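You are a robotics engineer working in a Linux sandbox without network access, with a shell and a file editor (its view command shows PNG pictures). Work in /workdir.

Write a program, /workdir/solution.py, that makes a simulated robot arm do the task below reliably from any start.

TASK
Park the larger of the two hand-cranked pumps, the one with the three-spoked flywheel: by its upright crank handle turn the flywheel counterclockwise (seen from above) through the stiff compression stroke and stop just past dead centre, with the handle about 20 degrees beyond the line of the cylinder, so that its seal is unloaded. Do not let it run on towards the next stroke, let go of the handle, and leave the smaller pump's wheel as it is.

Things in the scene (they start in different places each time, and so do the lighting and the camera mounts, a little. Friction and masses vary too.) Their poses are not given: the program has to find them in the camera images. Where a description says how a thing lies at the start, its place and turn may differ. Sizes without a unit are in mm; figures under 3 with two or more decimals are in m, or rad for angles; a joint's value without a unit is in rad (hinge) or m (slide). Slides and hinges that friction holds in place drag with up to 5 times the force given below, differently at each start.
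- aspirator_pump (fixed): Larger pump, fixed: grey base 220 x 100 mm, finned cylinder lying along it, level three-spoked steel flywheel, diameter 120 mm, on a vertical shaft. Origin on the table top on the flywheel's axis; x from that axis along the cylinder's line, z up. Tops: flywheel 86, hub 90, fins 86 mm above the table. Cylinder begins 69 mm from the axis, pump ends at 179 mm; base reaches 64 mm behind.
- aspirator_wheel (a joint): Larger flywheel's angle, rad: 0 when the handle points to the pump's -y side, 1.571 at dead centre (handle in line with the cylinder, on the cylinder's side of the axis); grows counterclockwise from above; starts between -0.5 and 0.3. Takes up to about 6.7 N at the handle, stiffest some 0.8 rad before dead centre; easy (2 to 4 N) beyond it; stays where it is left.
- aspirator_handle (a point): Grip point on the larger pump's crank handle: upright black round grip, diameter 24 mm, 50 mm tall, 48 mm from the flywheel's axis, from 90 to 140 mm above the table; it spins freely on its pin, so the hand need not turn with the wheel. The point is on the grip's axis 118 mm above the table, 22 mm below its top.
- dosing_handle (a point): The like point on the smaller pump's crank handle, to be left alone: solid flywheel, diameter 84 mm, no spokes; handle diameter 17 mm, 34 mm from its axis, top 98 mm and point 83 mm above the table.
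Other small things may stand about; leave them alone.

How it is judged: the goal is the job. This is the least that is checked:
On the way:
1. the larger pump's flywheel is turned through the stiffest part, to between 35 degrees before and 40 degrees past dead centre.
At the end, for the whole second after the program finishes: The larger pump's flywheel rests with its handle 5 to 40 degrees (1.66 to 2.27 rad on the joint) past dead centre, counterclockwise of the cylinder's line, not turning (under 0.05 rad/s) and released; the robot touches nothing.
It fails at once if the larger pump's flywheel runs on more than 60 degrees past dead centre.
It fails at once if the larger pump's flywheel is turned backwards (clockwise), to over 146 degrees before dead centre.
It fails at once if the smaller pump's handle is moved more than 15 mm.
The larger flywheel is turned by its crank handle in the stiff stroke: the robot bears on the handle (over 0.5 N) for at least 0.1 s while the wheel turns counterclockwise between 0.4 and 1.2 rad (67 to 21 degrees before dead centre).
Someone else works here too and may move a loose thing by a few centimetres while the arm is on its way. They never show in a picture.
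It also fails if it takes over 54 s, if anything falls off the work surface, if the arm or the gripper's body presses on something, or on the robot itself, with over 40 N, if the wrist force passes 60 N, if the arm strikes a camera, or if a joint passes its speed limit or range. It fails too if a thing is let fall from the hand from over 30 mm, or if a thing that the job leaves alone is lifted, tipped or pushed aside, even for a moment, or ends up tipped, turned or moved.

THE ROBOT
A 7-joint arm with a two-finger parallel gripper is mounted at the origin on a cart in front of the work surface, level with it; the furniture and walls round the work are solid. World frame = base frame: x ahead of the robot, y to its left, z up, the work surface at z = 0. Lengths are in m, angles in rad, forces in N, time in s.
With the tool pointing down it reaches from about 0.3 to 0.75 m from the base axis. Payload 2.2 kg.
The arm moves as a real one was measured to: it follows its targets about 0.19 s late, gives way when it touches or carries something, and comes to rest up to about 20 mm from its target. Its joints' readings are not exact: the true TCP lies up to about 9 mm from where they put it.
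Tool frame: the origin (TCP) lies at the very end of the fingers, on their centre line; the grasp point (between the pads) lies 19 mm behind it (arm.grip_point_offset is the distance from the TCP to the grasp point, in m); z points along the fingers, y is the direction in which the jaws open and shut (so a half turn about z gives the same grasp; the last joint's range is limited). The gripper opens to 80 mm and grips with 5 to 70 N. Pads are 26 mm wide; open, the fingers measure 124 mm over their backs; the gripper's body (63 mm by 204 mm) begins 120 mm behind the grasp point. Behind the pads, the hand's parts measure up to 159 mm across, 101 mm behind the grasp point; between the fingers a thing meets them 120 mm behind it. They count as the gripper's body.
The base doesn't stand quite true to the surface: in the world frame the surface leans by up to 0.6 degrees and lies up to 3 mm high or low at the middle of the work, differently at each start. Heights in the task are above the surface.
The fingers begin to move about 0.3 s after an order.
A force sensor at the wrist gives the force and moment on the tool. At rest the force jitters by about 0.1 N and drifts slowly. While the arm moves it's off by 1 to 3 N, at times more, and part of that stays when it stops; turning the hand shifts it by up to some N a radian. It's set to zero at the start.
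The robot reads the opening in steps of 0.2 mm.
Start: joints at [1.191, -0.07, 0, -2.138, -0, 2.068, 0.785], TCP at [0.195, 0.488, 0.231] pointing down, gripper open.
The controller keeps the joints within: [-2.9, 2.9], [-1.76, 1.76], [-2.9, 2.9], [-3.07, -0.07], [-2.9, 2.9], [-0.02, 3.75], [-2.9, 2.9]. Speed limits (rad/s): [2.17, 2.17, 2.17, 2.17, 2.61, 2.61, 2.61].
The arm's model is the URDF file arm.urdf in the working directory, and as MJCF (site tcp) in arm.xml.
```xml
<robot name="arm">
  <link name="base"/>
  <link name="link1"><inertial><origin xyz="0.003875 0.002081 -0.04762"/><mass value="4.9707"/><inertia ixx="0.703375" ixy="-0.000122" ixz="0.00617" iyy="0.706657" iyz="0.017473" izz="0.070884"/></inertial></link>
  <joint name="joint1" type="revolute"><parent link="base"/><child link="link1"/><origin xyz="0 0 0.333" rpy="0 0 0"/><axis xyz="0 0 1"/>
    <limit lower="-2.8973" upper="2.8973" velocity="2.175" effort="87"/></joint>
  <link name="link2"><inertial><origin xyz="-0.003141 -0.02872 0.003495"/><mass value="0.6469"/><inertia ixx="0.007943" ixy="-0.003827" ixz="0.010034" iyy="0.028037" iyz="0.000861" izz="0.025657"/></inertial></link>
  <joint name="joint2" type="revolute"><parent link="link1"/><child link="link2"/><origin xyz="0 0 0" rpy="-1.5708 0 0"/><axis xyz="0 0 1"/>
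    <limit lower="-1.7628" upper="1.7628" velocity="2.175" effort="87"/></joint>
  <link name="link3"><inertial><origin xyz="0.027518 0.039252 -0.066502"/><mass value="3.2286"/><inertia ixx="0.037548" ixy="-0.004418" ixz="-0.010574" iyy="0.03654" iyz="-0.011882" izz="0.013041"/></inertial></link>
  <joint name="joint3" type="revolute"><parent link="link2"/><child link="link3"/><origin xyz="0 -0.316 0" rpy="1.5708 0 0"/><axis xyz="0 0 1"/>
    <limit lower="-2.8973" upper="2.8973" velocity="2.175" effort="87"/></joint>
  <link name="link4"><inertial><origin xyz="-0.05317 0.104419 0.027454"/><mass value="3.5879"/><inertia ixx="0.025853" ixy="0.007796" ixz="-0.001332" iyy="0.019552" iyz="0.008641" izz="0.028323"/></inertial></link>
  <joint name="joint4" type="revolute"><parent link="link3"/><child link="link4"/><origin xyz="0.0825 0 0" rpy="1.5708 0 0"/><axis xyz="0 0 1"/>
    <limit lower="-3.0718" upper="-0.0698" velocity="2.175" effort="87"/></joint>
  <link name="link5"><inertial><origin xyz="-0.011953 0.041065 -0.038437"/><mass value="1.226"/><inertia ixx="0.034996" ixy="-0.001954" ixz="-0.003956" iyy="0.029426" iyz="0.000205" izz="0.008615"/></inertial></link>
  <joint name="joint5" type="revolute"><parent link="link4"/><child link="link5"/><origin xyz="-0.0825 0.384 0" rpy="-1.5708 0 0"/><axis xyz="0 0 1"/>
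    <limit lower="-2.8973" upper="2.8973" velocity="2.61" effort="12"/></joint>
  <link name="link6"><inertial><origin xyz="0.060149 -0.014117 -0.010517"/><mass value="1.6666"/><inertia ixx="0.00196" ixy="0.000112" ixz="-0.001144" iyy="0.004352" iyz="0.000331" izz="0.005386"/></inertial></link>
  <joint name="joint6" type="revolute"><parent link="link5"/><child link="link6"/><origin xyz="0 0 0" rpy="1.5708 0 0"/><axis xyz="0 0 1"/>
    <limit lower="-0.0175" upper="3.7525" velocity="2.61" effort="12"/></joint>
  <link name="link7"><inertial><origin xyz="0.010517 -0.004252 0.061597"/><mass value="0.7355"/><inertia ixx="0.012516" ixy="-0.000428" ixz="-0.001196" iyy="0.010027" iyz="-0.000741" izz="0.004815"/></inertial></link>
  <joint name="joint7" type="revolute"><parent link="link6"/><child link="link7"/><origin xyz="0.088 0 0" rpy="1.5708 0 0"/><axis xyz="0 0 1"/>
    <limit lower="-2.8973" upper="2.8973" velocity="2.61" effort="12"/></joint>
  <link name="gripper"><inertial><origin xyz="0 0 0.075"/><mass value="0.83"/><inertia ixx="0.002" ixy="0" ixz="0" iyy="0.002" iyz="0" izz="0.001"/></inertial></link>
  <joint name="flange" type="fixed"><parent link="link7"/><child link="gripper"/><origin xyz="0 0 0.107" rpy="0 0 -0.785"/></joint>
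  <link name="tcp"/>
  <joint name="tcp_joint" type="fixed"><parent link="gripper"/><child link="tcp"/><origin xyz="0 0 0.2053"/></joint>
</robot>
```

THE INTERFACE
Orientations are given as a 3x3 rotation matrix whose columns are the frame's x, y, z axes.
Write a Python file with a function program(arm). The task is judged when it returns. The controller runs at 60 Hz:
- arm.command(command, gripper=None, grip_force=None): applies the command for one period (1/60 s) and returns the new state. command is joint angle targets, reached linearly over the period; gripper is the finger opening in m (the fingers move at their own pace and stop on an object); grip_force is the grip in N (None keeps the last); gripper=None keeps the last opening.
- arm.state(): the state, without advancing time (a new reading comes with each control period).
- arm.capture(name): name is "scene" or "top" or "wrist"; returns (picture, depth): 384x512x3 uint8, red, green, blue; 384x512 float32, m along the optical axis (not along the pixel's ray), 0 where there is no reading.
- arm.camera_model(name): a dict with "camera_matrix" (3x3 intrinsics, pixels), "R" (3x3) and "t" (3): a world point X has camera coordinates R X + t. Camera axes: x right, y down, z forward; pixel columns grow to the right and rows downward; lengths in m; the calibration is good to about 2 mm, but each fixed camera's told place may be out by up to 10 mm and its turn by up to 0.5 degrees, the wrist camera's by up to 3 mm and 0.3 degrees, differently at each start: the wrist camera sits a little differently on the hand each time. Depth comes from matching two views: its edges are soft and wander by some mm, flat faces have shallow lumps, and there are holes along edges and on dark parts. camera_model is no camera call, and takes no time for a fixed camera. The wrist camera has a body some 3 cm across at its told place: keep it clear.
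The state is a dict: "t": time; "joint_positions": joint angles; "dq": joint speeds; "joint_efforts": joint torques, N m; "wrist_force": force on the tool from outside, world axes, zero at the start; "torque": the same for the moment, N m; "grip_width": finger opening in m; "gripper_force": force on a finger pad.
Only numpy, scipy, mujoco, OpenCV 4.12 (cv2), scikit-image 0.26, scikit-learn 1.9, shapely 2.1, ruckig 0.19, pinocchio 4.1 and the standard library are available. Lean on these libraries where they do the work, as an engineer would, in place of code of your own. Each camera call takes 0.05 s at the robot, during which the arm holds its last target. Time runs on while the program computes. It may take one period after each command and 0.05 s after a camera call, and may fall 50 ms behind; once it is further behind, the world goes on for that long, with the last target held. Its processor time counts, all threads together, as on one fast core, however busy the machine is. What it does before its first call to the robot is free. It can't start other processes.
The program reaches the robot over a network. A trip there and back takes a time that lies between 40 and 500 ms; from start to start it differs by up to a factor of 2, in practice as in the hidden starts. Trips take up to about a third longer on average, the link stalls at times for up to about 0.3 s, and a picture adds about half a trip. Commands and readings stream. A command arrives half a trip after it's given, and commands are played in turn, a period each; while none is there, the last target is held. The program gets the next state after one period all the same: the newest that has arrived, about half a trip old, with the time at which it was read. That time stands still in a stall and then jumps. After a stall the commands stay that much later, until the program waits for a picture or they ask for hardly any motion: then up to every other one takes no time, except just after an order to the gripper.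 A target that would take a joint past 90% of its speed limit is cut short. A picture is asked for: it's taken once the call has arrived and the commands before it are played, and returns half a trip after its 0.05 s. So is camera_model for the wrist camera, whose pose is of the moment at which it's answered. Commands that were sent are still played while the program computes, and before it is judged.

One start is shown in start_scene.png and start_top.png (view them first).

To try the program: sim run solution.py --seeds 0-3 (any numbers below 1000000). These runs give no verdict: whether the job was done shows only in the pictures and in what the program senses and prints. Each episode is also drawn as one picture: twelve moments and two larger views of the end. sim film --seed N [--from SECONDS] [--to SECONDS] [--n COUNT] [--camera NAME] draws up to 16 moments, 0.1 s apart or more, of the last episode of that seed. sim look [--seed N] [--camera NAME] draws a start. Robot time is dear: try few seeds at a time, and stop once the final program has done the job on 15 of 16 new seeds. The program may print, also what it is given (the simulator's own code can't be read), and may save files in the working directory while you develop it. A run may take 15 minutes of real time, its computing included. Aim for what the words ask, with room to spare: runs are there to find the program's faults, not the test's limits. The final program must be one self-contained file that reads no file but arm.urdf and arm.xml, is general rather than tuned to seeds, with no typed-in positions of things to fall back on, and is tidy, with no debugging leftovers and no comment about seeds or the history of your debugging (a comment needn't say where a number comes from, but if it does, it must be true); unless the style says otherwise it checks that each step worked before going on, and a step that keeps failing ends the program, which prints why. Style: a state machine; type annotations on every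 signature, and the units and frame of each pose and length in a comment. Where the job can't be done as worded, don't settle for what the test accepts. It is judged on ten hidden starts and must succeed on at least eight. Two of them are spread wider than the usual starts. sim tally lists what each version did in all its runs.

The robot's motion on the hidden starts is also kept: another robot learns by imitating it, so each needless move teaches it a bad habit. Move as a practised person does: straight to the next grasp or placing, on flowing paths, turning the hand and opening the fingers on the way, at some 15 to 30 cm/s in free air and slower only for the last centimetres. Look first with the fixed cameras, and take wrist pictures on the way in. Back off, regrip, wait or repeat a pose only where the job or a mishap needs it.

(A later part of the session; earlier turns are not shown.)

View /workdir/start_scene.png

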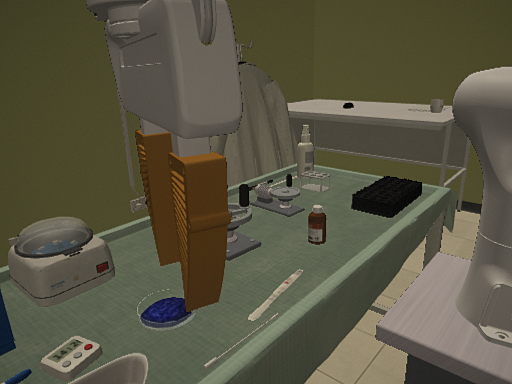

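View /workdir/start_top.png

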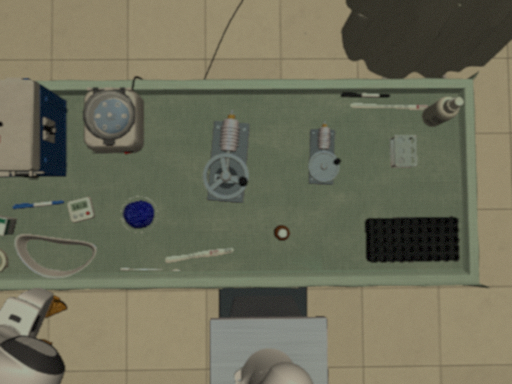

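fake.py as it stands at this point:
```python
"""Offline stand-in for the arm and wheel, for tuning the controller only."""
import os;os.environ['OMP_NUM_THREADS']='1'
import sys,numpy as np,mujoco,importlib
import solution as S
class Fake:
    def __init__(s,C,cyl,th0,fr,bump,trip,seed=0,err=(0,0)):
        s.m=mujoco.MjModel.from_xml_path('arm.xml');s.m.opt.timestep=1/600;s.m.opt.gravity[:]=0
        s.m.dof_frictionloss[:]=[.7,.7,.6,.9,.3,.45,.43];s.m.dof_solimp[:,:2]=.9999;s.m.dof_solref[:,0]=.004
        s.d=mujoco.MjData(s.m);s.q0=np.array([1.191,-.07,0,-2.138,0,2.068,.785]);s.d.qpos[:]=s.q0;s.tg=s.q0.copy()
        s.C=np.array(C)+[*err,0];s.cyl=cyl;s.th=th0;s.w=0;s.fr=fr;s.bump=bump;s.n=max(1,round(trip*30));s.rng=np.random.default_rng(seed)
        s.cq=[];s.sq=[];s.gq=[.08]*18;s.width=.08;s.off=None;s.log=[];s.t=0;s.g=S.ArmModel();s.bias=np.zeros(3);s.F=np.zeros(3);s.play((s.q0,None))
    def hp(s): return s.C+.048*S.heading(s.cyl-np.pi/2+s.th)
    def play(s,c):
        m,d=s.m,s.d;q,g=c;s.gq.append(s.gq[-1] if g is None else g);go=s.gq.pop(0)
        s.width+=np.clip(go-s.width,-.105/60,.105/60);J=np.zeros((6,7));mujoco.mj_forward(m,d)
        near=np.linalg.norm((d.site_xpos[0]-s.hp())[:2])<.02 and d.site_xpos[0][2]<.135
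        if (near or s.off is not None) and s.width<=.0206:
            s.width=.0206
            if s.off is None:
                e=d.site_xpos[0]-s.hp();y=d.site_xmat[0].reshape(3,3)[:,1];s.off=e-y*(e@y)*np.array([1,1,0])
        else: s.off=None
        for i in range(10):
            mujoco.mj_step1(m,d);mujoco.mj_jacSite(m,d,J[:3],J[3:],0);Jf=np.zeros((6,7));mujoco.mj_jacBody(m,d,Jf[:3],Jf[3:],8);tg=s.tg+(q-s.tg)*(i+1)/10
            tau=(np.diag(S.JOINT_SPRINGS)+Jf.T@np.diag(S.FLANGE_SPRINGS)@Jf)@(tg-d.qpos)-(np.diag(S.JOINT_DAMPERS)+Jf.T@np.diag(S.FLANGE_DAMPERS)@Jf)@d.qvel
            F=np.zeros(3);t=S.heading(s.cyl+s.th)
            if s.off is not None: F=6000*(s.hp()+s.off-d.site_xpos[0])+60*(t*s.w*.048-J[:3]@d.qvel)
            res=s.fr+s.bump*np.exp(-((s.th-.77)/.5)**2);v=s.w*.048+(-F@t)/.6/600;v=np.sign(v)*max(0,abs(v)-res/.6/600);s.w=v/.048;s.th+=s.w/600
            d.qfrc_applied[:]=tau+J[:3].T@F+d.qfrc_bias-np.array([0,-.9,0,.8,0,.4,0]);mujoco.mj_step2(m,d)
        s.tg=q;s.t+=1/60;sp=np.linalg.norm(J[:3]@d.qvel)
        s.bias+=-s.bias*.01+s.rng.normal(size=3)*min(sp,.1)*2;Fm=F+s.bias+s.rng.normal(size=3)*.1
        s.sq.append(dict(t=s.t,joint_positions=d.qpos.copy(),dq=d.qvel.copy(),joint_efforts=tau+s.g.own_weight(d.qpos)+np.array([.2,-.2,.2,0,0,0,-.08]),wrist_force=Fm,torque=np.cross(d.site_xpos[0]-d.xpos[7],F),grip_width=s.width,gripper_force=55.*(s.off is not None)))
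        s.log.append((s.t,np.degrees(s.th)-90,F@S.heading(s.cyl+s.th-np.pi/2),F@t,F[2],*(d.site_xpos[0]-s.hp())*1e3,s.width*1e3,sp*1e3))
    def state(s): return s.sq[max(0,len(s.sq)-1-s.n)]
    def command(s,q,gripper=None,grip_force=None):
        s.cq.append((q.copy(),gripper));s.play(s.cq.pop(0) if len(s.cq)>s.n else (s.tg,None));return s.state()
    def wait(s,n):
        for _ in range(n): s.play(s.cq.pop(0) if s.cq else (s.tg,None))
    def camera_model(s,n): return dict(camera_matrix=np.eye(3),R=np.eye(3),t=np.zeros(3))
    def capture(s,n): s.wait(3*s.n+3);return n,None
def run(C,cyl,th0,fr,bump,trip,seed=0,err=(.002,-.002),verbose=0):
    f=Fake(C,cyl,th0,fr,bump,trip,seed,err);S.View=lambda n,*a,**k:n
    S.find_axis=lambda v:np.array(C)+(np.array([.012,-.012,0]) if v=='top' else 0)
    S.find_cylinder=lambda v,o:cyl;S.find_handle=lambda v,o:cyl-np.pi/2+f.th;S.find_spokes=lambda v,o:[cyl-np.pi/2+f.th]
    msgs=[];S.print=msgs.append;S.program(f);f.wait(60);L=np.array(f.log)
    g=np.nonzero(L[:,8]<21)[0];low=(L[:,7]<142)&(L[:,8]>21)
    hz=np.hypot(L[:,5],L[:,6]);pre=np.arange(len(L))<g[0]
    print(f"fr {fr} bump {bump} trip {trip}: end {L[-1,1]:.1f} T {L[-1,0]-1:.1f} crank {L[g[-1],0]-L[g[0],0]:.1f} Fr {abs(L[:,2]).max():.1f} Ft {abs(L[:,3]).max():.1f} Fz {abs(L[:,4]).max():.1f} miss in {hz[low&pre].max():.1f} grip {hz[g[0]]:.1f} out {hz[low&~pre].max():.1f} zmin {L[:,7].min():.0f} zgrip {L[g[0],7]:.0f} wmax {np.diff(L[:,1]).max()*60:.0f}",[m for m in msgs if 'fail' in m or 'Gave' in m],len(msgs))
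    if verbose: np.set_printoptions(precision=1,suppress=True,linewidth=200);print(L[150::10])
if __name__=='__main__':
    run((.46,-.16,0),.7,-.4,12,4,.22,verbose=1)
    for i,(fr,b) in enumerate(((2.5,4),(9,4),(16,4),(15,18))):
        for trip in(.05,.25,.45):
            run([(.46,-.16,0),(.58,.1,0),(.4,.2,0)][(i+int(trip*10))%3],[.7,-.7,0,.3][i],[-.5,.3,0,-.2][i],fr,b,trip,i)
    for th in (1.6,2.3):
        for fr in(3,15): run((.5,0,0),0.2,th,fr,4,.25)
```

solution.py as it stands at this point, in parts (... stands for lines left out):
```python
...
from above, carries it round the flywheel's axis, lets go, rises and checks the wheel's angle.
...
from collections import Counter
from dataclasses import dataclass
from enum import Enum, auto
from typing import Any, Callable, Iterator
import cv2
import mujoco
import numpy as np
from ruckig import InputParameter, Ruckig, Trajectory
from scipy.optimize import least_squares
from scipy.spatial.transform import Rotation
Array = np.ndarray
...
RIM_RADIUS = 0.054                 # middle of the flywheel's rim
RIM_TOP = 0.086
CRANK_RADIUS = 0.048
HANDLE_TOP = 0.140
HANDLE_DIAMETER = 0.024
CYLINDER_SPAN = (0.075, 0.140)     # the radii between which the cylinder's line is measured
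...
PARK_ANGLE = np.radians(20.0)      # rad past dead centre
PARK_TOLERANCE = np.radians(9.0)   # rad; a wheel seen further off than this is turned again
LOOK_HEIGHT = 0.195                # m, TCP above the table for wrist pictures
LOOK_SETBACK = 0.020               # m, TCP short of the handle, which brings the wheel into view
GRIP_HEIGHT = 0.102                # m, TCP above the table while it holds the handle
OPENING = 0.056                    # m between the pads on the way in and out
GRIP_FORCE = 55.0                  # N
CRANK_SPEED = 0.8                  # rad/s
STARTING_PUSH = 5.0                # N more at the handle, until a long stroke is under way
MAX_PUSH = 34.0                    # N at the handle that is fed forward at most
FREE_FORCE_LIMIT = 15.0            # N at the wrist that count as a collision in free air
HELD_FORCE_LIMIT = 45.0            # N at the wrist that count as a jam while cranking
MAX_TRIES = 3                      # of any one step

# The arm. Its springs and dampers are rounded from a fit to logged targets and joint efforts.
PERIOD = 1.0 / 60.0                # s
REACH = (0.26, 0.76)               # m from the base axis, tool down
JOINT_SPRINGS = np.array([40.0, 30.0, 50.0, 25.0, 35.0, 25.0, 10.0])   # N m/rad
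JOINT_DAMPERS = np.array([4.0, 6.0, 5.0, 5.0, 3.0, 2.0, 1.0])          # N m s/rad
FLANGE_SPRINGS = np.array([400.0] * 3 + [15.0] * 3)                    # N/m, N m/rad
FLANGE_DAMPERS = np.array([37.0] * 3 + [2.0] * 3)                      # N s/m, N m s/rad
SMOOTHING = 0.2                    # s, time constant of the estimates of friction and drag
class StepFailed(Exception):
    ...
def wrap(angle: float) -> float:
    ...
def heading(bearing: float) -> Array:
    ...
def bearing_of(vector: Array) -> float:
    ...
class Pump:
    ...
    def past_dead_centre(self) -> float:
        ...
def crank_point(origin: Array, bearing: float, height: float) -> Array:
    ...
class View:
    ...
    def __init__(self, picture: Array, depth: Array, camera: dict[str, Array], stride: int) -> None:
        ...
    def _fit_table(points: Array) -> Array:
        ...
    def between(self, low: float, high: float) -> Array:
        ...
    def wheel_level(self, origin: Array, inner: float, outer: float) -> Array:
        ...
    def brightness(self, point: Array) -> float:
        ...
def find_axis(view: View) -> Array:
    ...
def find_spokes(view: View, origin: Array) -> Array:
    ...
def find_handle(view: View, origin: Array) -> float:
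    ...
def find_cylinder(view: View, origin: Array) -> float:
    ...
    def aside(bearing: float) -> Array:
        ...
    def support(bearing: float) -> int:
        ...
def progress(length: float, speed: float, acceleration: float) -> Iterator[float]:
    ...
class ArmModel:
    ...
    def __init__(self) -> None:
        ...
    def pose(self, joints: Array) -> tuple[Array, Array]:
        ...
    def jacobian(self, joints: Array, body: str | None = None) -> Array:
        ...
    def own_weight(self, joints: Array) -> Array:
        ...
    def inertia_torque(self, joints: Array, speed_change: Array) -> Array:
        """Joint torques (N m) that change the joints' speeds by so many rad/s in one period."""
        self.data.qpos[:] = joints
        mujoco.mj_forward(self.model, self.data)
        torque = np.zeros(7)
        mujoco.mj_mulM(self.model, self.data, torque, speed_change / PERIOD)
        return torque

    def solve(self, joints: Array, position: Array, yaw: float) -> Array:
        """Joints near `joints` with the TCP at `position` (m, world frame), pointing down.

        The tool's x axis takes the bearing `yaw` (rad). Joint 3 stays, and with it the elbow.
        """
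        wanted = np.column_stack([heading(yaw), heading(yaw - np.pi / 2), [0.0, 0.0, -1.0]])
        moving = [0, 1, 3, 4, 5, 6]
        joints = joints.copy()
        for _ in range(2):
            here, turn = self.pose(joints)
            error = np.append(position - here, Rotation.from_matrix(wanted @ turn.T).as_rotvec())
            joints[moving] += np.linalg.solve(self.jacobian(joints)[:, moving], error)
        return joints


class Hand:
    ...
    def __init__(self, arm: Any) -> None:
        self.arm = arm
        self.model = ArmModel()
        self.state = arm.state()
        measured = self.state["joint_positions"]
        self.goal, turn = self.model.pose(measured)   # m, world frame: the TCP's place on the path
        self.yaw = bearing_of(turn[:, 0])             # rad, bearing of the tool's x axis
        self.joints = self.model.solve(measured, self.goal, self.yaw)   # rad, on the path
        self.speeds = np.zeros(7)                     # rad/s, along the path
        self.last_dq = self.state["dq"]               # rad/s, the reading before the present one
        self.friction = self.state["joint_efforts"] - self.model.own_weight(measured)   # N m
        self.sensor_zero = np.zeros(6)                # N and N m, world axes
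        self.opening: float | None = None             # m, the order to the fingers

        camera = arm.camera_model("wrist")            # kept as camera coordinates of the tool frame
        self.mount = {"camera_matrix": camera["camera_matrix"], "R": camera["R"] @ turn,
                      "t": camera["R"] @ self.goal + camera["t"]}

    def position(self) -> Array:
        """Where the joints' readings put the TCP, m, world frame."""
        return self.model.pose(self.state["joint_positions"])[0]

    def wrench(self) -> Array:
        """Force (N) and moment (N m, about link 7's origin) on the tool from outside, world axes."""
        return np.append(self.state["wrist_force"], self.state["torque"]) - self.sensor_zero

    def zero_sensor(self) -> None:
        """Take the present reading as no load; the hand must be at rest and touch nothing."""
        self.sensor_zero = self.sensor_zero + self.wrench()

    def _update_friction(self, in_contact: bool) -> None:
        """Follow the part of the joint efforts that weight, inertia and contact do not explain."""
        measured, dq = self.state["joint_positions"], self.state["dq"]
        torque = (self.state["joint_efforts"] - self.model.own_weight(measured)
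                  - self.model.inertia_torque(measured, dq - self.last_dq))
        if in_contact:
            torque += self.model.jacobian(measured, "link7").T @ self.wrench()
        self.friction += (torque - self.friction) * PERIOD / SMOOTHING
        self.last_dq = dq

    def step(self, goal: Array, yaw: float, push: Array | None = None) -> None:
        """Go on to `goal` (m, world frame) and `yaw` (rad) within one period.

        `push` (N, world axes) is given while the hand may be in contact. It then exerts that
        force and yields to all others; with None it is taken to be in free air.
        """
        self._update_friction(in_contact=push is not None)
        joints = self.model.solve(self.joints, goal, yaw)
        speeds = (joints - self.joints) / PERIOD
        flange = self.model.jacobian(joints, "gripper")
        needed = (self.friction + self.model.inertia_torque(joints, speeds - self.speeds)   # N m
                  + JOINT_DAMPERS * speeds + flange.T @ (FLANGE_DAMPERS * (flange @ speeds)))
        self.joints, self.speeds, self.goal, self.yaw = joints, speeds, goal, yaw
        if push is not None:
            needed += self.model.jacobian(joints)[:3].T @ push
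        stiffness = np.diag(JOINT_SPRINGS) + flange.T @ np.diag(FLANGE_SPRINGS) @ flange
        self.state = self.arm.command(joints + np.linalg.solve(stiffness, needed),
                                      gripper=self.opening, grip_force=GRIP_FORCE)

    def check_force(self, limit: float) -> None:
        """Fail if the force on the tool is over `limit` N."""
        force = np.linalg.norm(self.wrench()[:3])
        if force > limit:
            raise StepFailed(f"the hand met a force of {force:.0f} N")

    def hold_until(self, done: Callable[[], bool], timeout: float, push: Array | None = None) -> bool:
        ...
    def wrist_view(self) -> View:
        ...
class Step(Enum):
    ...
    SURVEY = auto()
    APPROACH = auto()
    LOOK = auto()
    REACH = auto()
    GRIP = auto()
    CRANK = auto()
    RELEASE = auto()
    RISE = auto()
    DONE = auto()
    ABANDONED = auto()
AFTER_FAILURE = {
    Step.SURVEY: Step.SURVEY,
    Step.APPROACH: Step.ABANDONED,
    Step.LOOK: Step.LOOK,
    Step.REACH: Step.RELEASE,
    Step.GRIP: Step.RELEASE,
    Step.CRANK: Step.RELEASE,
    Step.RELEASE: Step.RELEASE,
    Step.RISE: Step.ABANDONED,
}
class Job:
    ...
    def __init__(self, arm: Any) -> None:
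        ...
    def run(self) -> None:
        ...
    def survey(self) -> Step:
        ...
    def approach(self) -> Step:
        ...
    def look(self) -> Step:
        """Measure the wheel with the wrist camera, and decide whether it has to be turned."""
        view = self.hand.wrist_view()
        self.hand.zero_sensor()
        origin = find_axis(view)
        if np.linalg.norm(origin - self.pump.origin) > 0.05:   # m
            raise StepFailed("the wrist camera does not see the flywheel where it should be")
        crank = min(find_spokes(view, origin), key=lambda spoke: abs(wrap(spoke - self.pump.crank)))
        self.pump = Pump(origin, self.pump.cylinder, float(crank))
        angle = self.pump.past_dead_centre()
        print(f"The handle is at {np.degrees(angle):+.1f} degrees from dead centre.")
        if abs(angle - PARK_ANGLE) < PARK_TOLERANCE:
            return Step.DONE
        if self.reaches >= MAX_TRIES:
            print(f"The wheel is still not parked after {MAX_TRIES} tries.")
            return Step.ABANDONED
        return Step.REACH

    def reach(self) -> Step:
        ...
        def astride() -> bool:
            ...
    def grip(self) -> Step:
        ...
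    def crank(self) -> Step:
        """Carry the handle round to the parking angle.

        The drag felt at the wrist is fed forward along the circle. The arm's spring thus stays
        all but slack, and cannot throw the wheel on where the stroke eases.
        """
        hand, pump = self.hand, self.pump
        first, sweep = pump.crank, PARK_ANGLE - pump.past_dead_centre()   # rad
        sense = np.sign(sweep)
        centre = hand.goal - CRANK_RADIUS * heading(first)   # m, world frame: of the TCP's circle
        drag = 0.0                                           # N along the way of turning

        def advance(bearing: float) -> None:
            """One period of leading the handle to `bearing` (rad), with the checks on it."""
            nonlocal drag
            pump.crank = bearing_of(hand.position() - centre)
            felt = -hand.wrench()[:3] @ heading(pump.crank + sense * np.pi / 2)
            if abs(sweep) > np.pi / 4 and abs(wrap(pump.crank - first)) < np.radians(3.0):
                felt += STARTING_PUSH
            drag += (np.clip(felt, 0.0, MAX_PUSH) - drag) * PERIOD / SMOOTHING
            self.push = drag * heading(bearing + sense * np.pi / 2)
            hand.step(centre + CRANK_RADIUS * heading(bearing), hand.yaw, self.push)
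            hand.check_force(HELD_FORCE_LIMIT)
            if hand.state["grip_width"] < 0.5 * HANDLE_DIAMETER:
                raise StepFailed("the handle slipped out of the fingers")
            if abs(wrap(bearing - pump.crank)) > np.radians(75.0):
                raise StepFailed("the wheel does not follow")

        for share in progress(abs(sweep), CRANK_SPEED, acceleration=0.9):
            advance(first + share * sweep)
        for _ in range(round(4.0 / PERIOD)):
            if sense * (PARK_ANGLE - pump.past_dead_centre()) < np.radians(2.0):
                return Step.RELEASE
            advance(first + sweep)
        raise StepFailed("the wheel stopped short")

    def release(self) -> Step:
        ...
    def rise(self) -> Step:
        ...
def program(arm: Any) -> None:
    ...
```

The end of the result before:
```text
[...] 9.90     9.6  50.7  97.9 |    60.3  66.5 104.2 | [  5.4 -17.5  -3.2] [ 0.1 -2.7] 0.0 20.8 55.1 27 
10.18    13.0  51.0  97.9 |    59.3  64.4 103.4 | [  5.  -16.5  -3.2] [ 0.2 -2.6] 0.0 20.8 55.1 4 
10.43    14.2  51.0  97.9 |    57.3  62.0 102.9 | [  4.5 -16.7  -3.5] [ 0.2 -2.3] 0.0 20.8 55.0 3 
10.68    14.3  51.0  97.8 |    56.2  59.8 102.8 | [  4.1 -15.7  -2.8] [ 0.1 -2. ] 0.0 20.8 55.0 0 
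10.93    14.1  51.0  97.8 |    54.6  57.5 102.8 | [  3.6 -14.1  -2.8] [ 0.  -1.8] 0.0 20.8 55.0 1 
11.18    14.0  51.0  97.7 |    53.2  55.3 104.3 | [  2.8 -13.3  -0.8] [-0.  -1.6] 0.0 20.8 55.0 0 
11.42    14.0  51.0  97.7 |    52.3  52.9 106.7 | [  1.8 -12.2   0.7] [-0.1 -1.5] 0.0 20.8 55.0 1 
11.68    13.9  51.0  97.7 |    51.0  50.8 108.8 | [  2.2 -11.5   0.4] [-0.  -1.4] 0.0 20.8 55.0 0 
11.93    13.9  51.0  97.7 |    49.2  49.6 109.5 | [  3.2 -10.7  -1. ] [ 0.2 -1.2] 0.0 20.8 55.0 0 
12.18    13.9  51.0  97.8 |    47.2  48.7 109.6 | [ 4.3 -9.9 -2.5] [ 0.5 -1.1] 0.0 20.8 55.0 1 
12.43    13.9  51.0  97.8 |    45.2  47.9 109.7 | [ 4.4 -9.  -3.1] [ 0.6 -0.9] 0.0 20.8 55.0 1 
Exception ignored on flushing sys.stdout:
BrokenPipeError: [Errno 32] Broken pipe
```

```bash
cd /workdir; cat > ov.py <<'E'
import os;os.environ['OMP_NUM_THREADS']='1'
import pickle,sys,glob,cv2,numpy as np
import solution as S
np.set_printoptions(precision=1,suppress=True,linewidth=200)
k=S.ArmModel()
c=pickle.load(open(sorted(glob.glob('data/cap*'))[0],'rb'));p,R=k.pose(c['s']['joint_positions']);cm=c['wrist'][1];MR=cm['R']@R;Mt=cm['R']@p+cm['t'];K=cm['camera_matrix']
rows=[]
for f in sys.argv[1:]:
  L,C=pickle.load(open(f,'rb'));row=[]
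  for n,im,dep,_,s,i0 in (C[1],C[-1]):
    p,R=k.pose(s['joint_positions']);cam=dict(camera_matrix=K,R=MR@R.T,t=Mt-MR@R.T@p)
    v=S.View(im,dep,cam,2);o=S.find_axis(v);a=S.find_handle(v,o) if n is None else min(S.find_spokes(v,o),key=lambda a:v.brightness(S.crank_point(o,a,.105)))
    vv,u=np.nonzero(dep>0);z=dep[vv,u];T=(np.c_[(u-K[0,2])/K[0,0]*z,(vv-K[1,2])/K[1,1]*z,z]-Mt)@MR
    F=T[(T[:,2]>-.04)&(T[:,2]<-.01)];l,r=F[F[:,1]<0],F[F[:,1]>0]
    try: cy=np.degrees(S.wrap(a-S.find_cylinder(v,o))).round(1)
    except S.StepFailed: cy=None
    print('finger inner y',np.percentile(l[:,1],95).round(4),np.percentile(r[:,1],5).round(4),'x',np.percentile(F[:,0],90).round(4),'own-picture angle',cy,'speed',round(1e3*np.linalg.norm(k.jacobian(s['joint_positions'])[:3]@s['dq'])))
    big=cv2.resize(im[...,::-1],None,fx=3,fy=3,interpolation=cv2.INTER_CUBIC)
    def pr(P): x=K@(cam['R']@P+cam['t']);return tuple(((x[:2]/x[2]+.5)*3).astype(int))
    for t in np.linspace(0,6.28,40):
        cv2.circle(big,pr(o+.06*S.heading(t)+[0,0,.084]),1,(0,0,255),-1);cv2.circle(big,pr(S.crank_point(o,a,.137)+.012*S.heading(t)),1,(0,255,0),-1)
    x,y=pr(o+[0,0,.09]);cv2.circle(big,(x,y),2,(0,0,255),-1);big=cv2.copyMakeBorder(big,300,300,300,300,0);row.append(big[y:y+600,x:x+600])
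  rows.append(np.vstack(row))
cv2.imwrite('pics/m.png',np.hstack(rows[:4]))
E
python ov.py $(grep -o 'data/run.*pkl' out.txt)
```

View /workdir/pics/m.png

```text
finger inner y -0.0302 0.0251 x 0.0122 own-picture angle -116.5 speed 3
finger inner y -0.0302 0.025 x 0.0121 own-picture angle 14.9 speed 1
finger inner y -0.0275 0.0276 x 0.0113 own-picture angle -87.9 speed 5
finger inner y -0.0276 0.0276 x 0.0114 own-picture angle 6.4 speed 1
finger inner y -0.028 0.0273 x 0.0137 own-picture angle -112.5 speed 3
finger inner y -0.028 0.0272 x 0.0138 own-picture angle -1.5 speed 3
finger inner y -0.028 0.027 x 0.0142 own-picture angle -93.5 speed 6
finger inner y -0.0279 0.0273 x 0.0142 own-picture angle 10.0 speed 4
```

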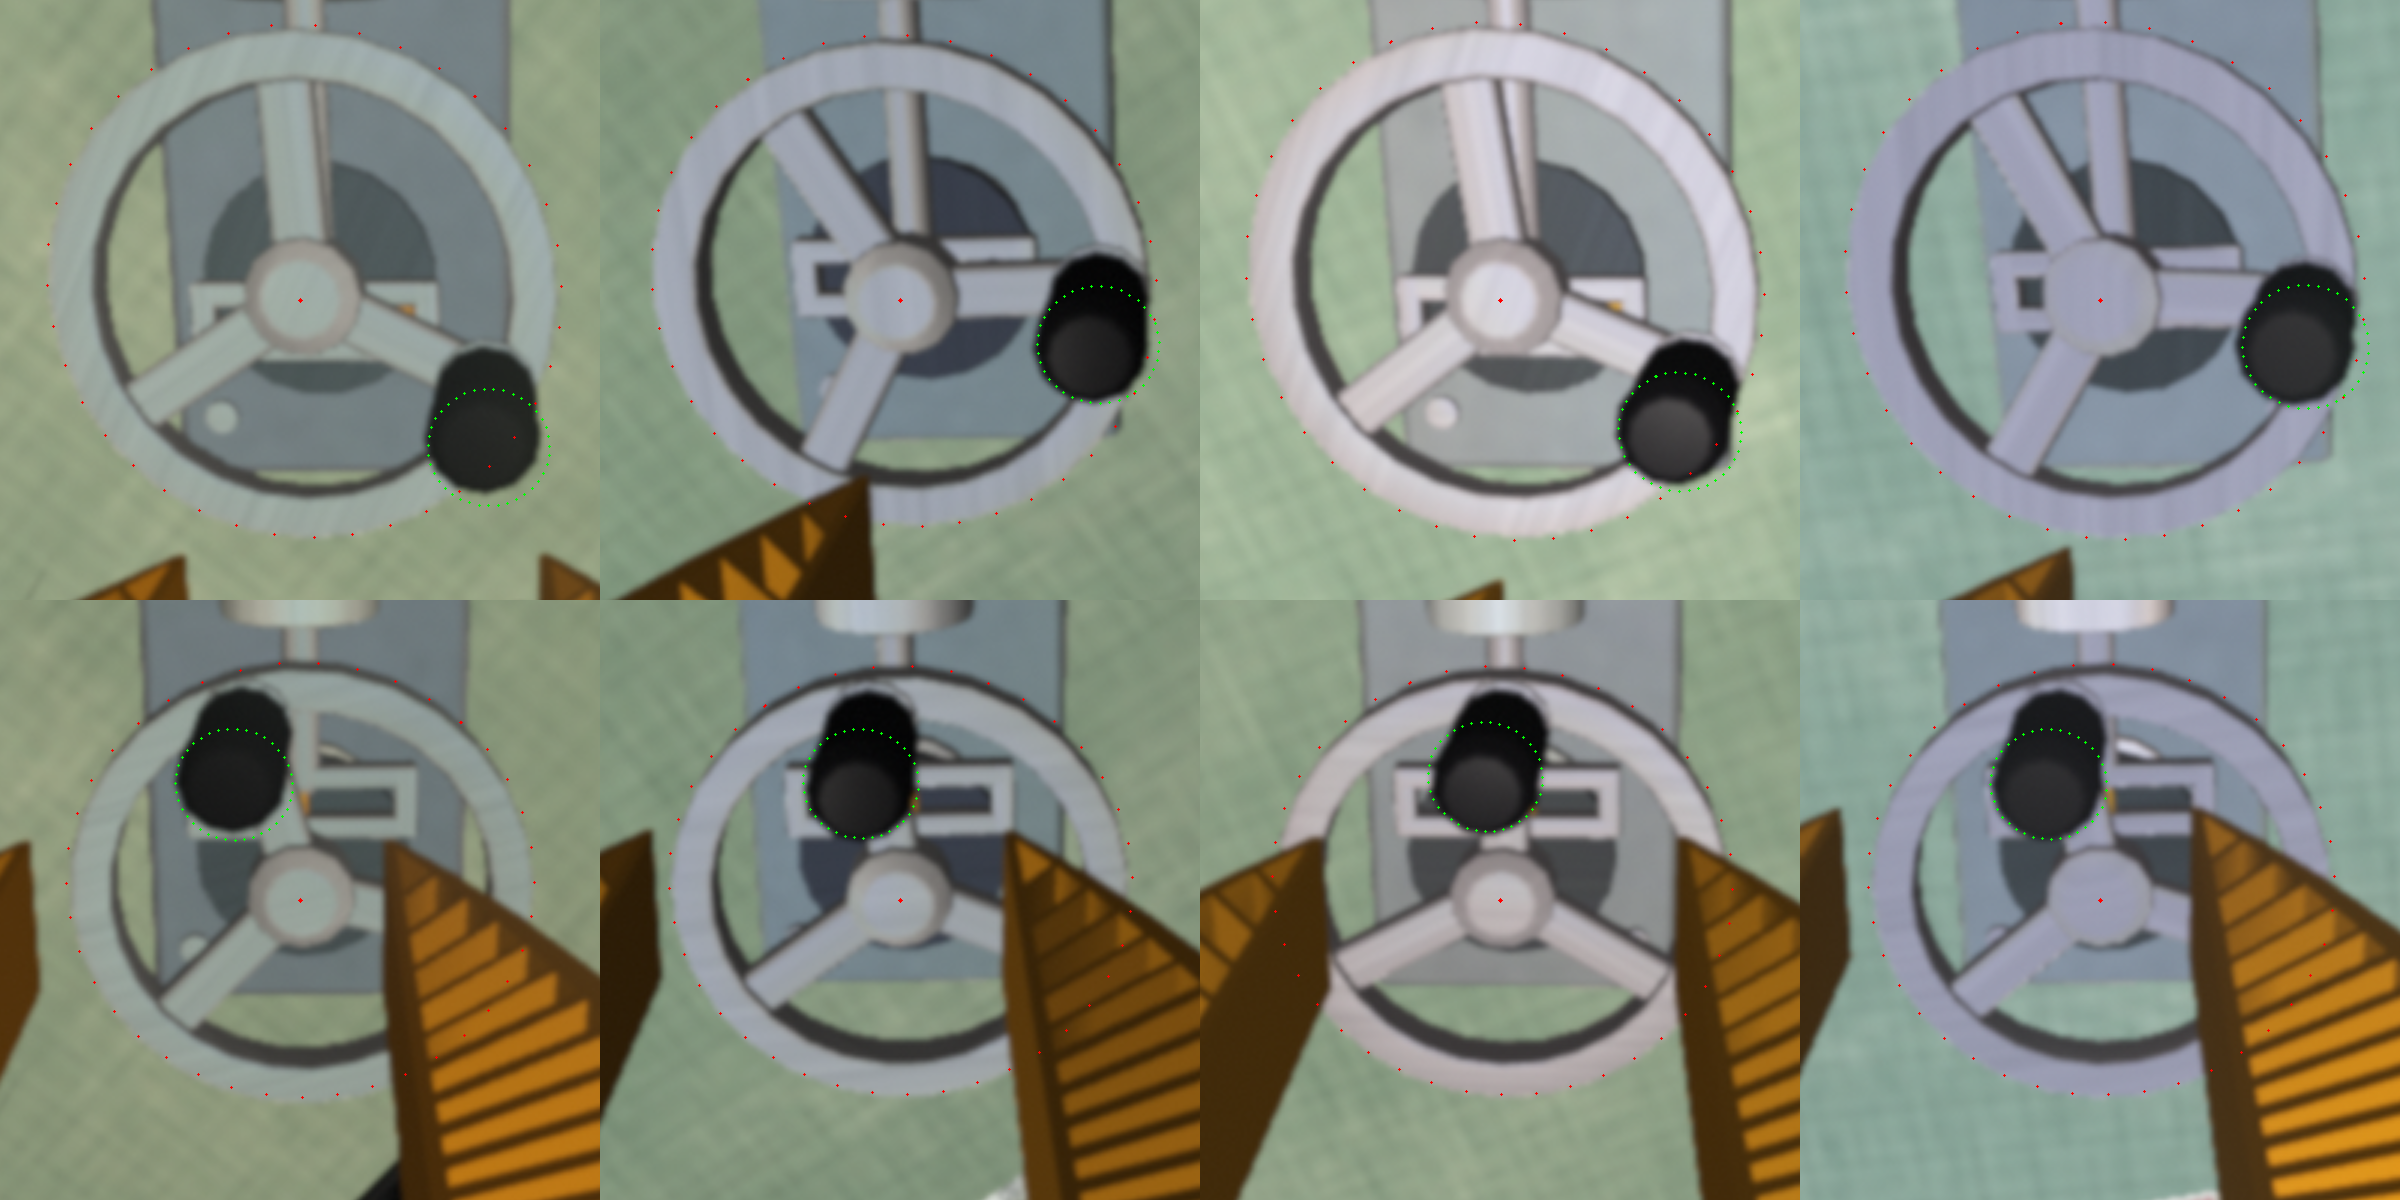

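```bash
cd /workdir; python - <<'E'
s=open('solution.py').read()
def rep(a,b,n=1):
    global s
    assert s.count(a)==n,(a,s.count(a))
    s=s.replace(a,b)
rep('''    def solve(self''','''    def impedance(self, joints: Array) -> tuple[Array, Array]:
        """7 x 7 stiffness (N m/rad) towards the targets and damping (N m s/rad) of the joints."""
        flange = self.jacobian(joints, "gripper")
        return (np.diag(JOINT_SPRINGS) + flange.T @ np.diag(FLANGE_SPRINGS) @ flange,
                np.diag(JOINT_DAMPERS) + flange.T @ np.diag(FLANGE_DAMPERS) @ flange)

    def solve(self''')
a=s.index('''        flange = self.model.jacobian(joints, "gripper")''');b=s.index("    def check_force")
s=s[:a]+'''        stiffness, damping = self.model.impedance(joints)
        needed = self.friction + damping @ speeds   # N m
        needed += self.model.inertia_torque(joints, speeds - self.speeds)
        if push is not None:
            needed += self.model.jacobian(joints)[:3].T @ push
        self.joints, self.speeds, self.goal, self.yaw = joints, speeds, goal, yaw
        self.target = joints + np.linalg.solve(stiffness, needed)
        self.state = self.arm.command(self.target, gripper=self.opening, grip_force=GRIP_FORCE)

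'''+s[b:]
a=s.index("    def zero_sensor");b=s.index("    def _update_friction")
s=s[:a]+'''    def _drive_torque(self) -> Array:
        """Joint efforts (N m) beyond those that carry the arm's weight."""
        weight = self.model.own_weight(self.state["joint_positions"])
        return self.state["joint_efforts"] - weight - self.effort_zero

    def zero_sensors(self) -> None:
        """Take out the sensors' offsets. The hand must be free and its last target played."""
        measured = self.state["joint_positions"]
        stiffness, damping = self.model.impedance(measured)
        expected = stiffness @ (self.target - measured) - damping @ self.state["dq"]   # N m
        self.effort_zero += self._drive_torque() - expected
        self.wrench_zero += self.wrench()

'''+s[b:]
rep('''        torque = (self.state["joint_efforts"] - self.model.own_weight(measured)
                  - self.model.inertia_torque(measured, dq - self.last_dq))
''','''        torque = self._drive_torque() - self.model.inertia_torque(measured, dq - self.last_dq)
''')
rep('''        self.friction = self.state["joint_efforts"] - self.model.own_weight(measured)   # N m
        self.sensor_zero = np.zeros(6)                # N and N m, world axes
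''','''        self.target = measured                        # rad, last sent to the arm
        self.effort_zero = np.zeros(7)                # N m
        self.wrench_zero = np.zeros(6)                # N and N m, world axes
        self.friction = self._drive_torque()          # N m that the joints themselves take
''')
rep("- self.sensor_zero","- self.wrench_zero")
rep("self.hand.zero_sensor()","self.hand.zero_sensors()")
rep('''        centre = hand.goal - CRANK_RADIUS * heading(first)   # m, world frame: of the TCP's circle
        drag = 0.0                                           # N along the way of turning

        def advance(bearing: float) -> None:
            """One period of leading the handle to `bearing` (rad), with the checks on it."""
            nonlocal drag
''','''        centre = hand.position() - CRANK_RADIUS * heading(first)   # m, world frame: of the TCP's circle
        misfit = hand.goal - hand.position()   # m, world axes: how far the grip drew the hand aside
        drag = 0.0                             # N along the way of turning

        def advance(share: float) -> None:
            """One period of leading the handle to that share of the sweep, with the checks on it."""
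            nonlocal drag
            bearing = first + share * sweep   # rad
''')
rep('''            self.push = drag * heading(bearing + sense * np.pi / 2)
            hand.step(centre + CRANK_RADIUS * heading(bearing), hand.yaw, self.push)
''','''            lag = wrap(bearing - pump.crank)   # rad; partly real, partly the age of the reading
            self.push = drag * heading(bearing - lag / 2 + sense * np.pi / 2)
            hand.step(centre + CRANK_RADIUS * heading(bearing) + (1.0 - share) * misfit, hand.yaw, self.push)
''')
rep("if abs(wrap(bearing - pump.crank)) > np.radians(75.0):","if abs(lag) > np.radians(80.0):")
rep("advance(first + share * sweep)","advance(share)");rep("advance(first + sweep)","advance(1.0)")
rep("STARTING_PUSH = 5.0 ","STARTING_PUSH = 6.0 ")
open('solution.py','w').write(s)
s=open('fake.py').read().replace("((2.5,4),(9,4),(16,4),(15,18))","((2.5,4),(12,4),(22,4),(28,5))").replace("12,4,.22,verbose=1","21,4,.3,verbose=1").replace("L[150::10]","L[380:760:10]");open('fake.py','w').write(s)
E
python fake.py
```

```text
fr 21 bump 4 trip 0.3: end 21.5 T 13.6 crank 4.7 Fr 6.7 Ft 25.0 Fz 3.5 miss in 3.0 grip 2.9 out 4.4 zmin 102 zgrip 102 wmax 98 [] 3
[[   6.3 -112.9    0.     0.     0.    -1.6    2.6  102.1   56.     0.9]
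 [   6.5 -112.9    0.     0.     0.    -1.6    2.5  102.1   56.     0.3]
 [   6.7 -112.9    0.     0.     0.    -1.5    2.5  102.1   38.5    0.1]
 [   6.8 -112.9    0.     0.     0.    -1.6    2.4  102.1   21.     2.7]
 [   7.  -112.9    0.8    0.9   -0.1    0.     0.3  102.1   20.6    1.2]
 [   7.2 -112.9    0.7    1.    -0.1    0.     0.3  102.1   20.6    0. ]
 [   7.3 -112.9    0.7   -1.7   -0.6    0.4    0.4  102.2   20.6    2.1]
 [   7.5 -112.9    1.    -3.2   -0.9    0.7    0.5  102.2   20.6    1.3]
 [   7.7 -112.9    1.4   -5.6   -0.5    1.     0.7  102.2   20.6    4. ]
 [   7.8 -112.9    0.6  -10.6    1.5    1.8    0.8  101.8   20.6    5.7]
 [   8.  -112.9    1.5  -14.5    1.6    2.4    1.1  101.8   20.6    4.6]
 [   8.2 -112.9    3.4  -19.2    1.9    3.1    1.7  101.8   20.6    5.6]
 [   8.3 -111.4    5.1  -21.1    1.4    3.3    2.1  101.8   20.6   19.1]
 [   8.5 -104.4    5.3  -21.2    0.3    3.     2.5  102.    20.6   51.7]
 [   8.7  -91.5    3.1  -21.3   -1.     2.6    2.7  102.2   20.6   72.4]
 [   8.9  -77.7    0.4  -22.1   -0.9    2.4    3.1  102.2   20.6   61.5]
 [   9.   -68.3    1.   -23.1   -1.3    1.9    3.6  102.3   20.6   38. ]
 [   9.2  -61.4    1.   -24.    -1.1    1.5    3.9  102.3   20.6   36.7]
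 [   9.4  -53.7   -1.5  -24.7    0.8    1.4    4.1  102.    20.6   43. ]
 [   9.5  -45.    -3.3  -25.     3.3    1.2    4.2  101.5   20.6   46.6]
 [   9.7  -34.    -2.5  -24.5    1.9    0.3    4.2  101.8   20.6   65.7]
 [   9.9  -19.    -4.7  -22.7    1.6   -0.3    3.9  101.8   20.6   81.4]
 [  10.    -3.5   -6.7  -21.4    1.3   -0.9    3.7  101.8   20.6   70.4]
 [  10.2    7.6   -5.9  -21.     0.8   -1.6    3.3  101.9   20.6   42.8]
 [  10.4   13.7   -3.4  -21.     0.6   -2.2    2.7  102.    20.6   22.4]
 [  10.5   16.8   -1.5  -21.     0.7   -2.5    2.3  102.    20.6   12.3]
 [  10.7   18.9   -0.5  -21.     0.8   -2.7    2.1  101.9   20.6    9.1]
 [  10.9   20.4   -0.1  -21.     0.8   -2.8    1.9  101.9   20.6    6.5]
 [  11.    21.4    0.1  -21.     0.8   -2.8    1.9  101.9   20.6    2.6]
 [  11.2   21.5    0.1  -21.     0.8   -2.9    1.9  101.9   20.6    0. ]
 [  11.4   21.5   -0.1  -13.    -1.    -1.9    1.4  102.2   20.6   22.3]
 [  11.5   21.5    0.6   -1.2   -1.6    0.     0.2  102.3   20.6    1.1]
 [  11.7   21.5    0.     0.     0.    -0.4   -0.4  102.1   38.1    7.5]
 [  11.9   21.5    0.     0.     0.    -0.8   -1.5  102.1   55.6    5.6]
 [  12.    21.5    0.     0.     0.    -0.9   -2.   102.1   56.     1.5]
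 [  12.2   21.5    0.     0.     0.     0.5   -1.4  105.3   56.    48.1]
 [  12.4   21.5    0.     0.     0.    -1.4    0.4  119.5   56.   127.5]
 [  12.5   21.5    0.     0.     0.    -4.7    1.8  145.3   56.   174.1]]
fr 2.5 bump 4 trip 0.05: end 28.3 T 12.0 crank 4.6 Fr 4.6 Ft 6.5 Fz 3.0 miss in 3.4 grip 3.1 out 3.5 zmin 100 zgrip 101 wmax 84 [] 3
fr 2.5 bump 4 trip 0.25: end 26.8 T 12.1 crank 4.8 Fr 10.4 Ft 6.5 Fz 4.3 miss in 4.0 grip 3.1 out 2.8 zmin 99 zgrip 100 wmax 75 [] 3
fr 2.5 bump 4 trip 0.45: end 28.1 T 14.7 crank 5.0 Fr 7.3 Ft 6.5 Fz 3.7 miss in 3.3 grip 2.8 out 5.3 zmin 99 zgrip 100 wmax 88 [] 3
fr 12 bump 4 trip 0.05: end 17.7 T 10.2 crank 3.6 Fr 3.5 Ft 16.0 Fz 2.9 miss in 2.8 grip 2.2 out 3.4 zmin 102 zgrip 102 wmax 64 [] 3
fr 12 bump 4 trip 0.25: end 19.5 T 12.2 crank 3.8 Fr 8.0 Ft 15.9 Fz 1.9 miss in 4.4 grip 4.5 out 5.6 zmin 98 zgrip 100 wmax 86 [] 3
fr 12 bump 4 trip 0.45: end 17.4 T 12.9 crank 4.1 Fr 5.1 Ft 16.0 Fz 4.3 miss in 3.0 grip 2.9 out 4.2 zmin 101 zgrip 101 wmax 80 [] 3
fr 22 bump 4 trip 0.05: end 16.9 T 10.0 crank 3.9 Fr 5.8 Ft 26.0 Fz 2.4 miss in 3.7 grip 3.3 out 4.8 zmin 100 zgrip 101 wmax 71 [] 3
fr 22 bump 4 trip 0.25: end 19.2 T 12.1 crank 4.1 Fr 11.6 Ft 26.0 Fz 2.5 miss in 4.2 grip 4.3 out 3.8 zmin 101 zgrip 101 wmax 85 [] 3
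fr 22 bump 4 trip 0.45: end 18.3 T 14.7 crank 4.5 Fr 11.2 Ft 26.0 Fz 3.1 miss in 5.2 grip 2.3 out 4.4 zmin 101 zgrip 102 wmax 97 [] 3
fr 28 bump 5 trip 0.05: end 15.9 T 11.6 crank 4.2 Fr 7.3 Ft 33.0 Fz 3.8 miss in 3.3 grip 2.1 out 8.0 zmin 102 zgrip 102 wmax 86 [] 3
fr 28 bump 5 trip 0.25: end 19.1 T 11.7 crank 4.4 Fr 11.2 Ft 33.0 Fz 5.4 miss in 4.1 grip 2.6 out 2.6 zmin 101 zgrip 102 wmax 100 [] 3
fr 28 bump 5 trip 0.45: end 18.8 T 14.4 crank 4.6 Fr 16.8 Ft 33.0 Fz 3.7 miss in 3.3 grip 3.3 out 3.4 zmin 100 zgrip 100 wmax 131 [] 3
fr 3 bump 4 trip 0.25: end 21.5 T 10.1 crank 2.1 Fr 2.7 Ft 3.3 Fz 4.7 miss in 3.0 grip 2.0 out 4.1 zmin 100 zgrip 101 wmax 37 [] 3
fr 15 bump 4 trip 0.25: end 17.5 T 11.0 crank 3.0 Fr 2.2 Ft 15.3 Fz 2.9 miss in 3.0 grip 2.0 out 2.4 zmin 101 zgrip 101 wmax 34 [] 3
fr 3 bump 4 trip 0.25: end 23.3 T 14.0 crank 6.2 Fr 0.9 Ft 3.1 Fz 2.4 miss in 3.1 grip 2.0 out 4.4 zmin 98 zgrip 101 wmax 0 ['CRANK failed: the wheel stopped short'] 4
fr 15 bump 4 trip 0.25: end 25.9 T 14.1 crank 6.2 Fr 3.1 Ft 15.1 Fz 5.0 miss in 3.1 grip 2.0 out 5.6 zmin 99 zgrip 101 wmax 0 ['CRANK failed: the wheel stopped short'] 4
```

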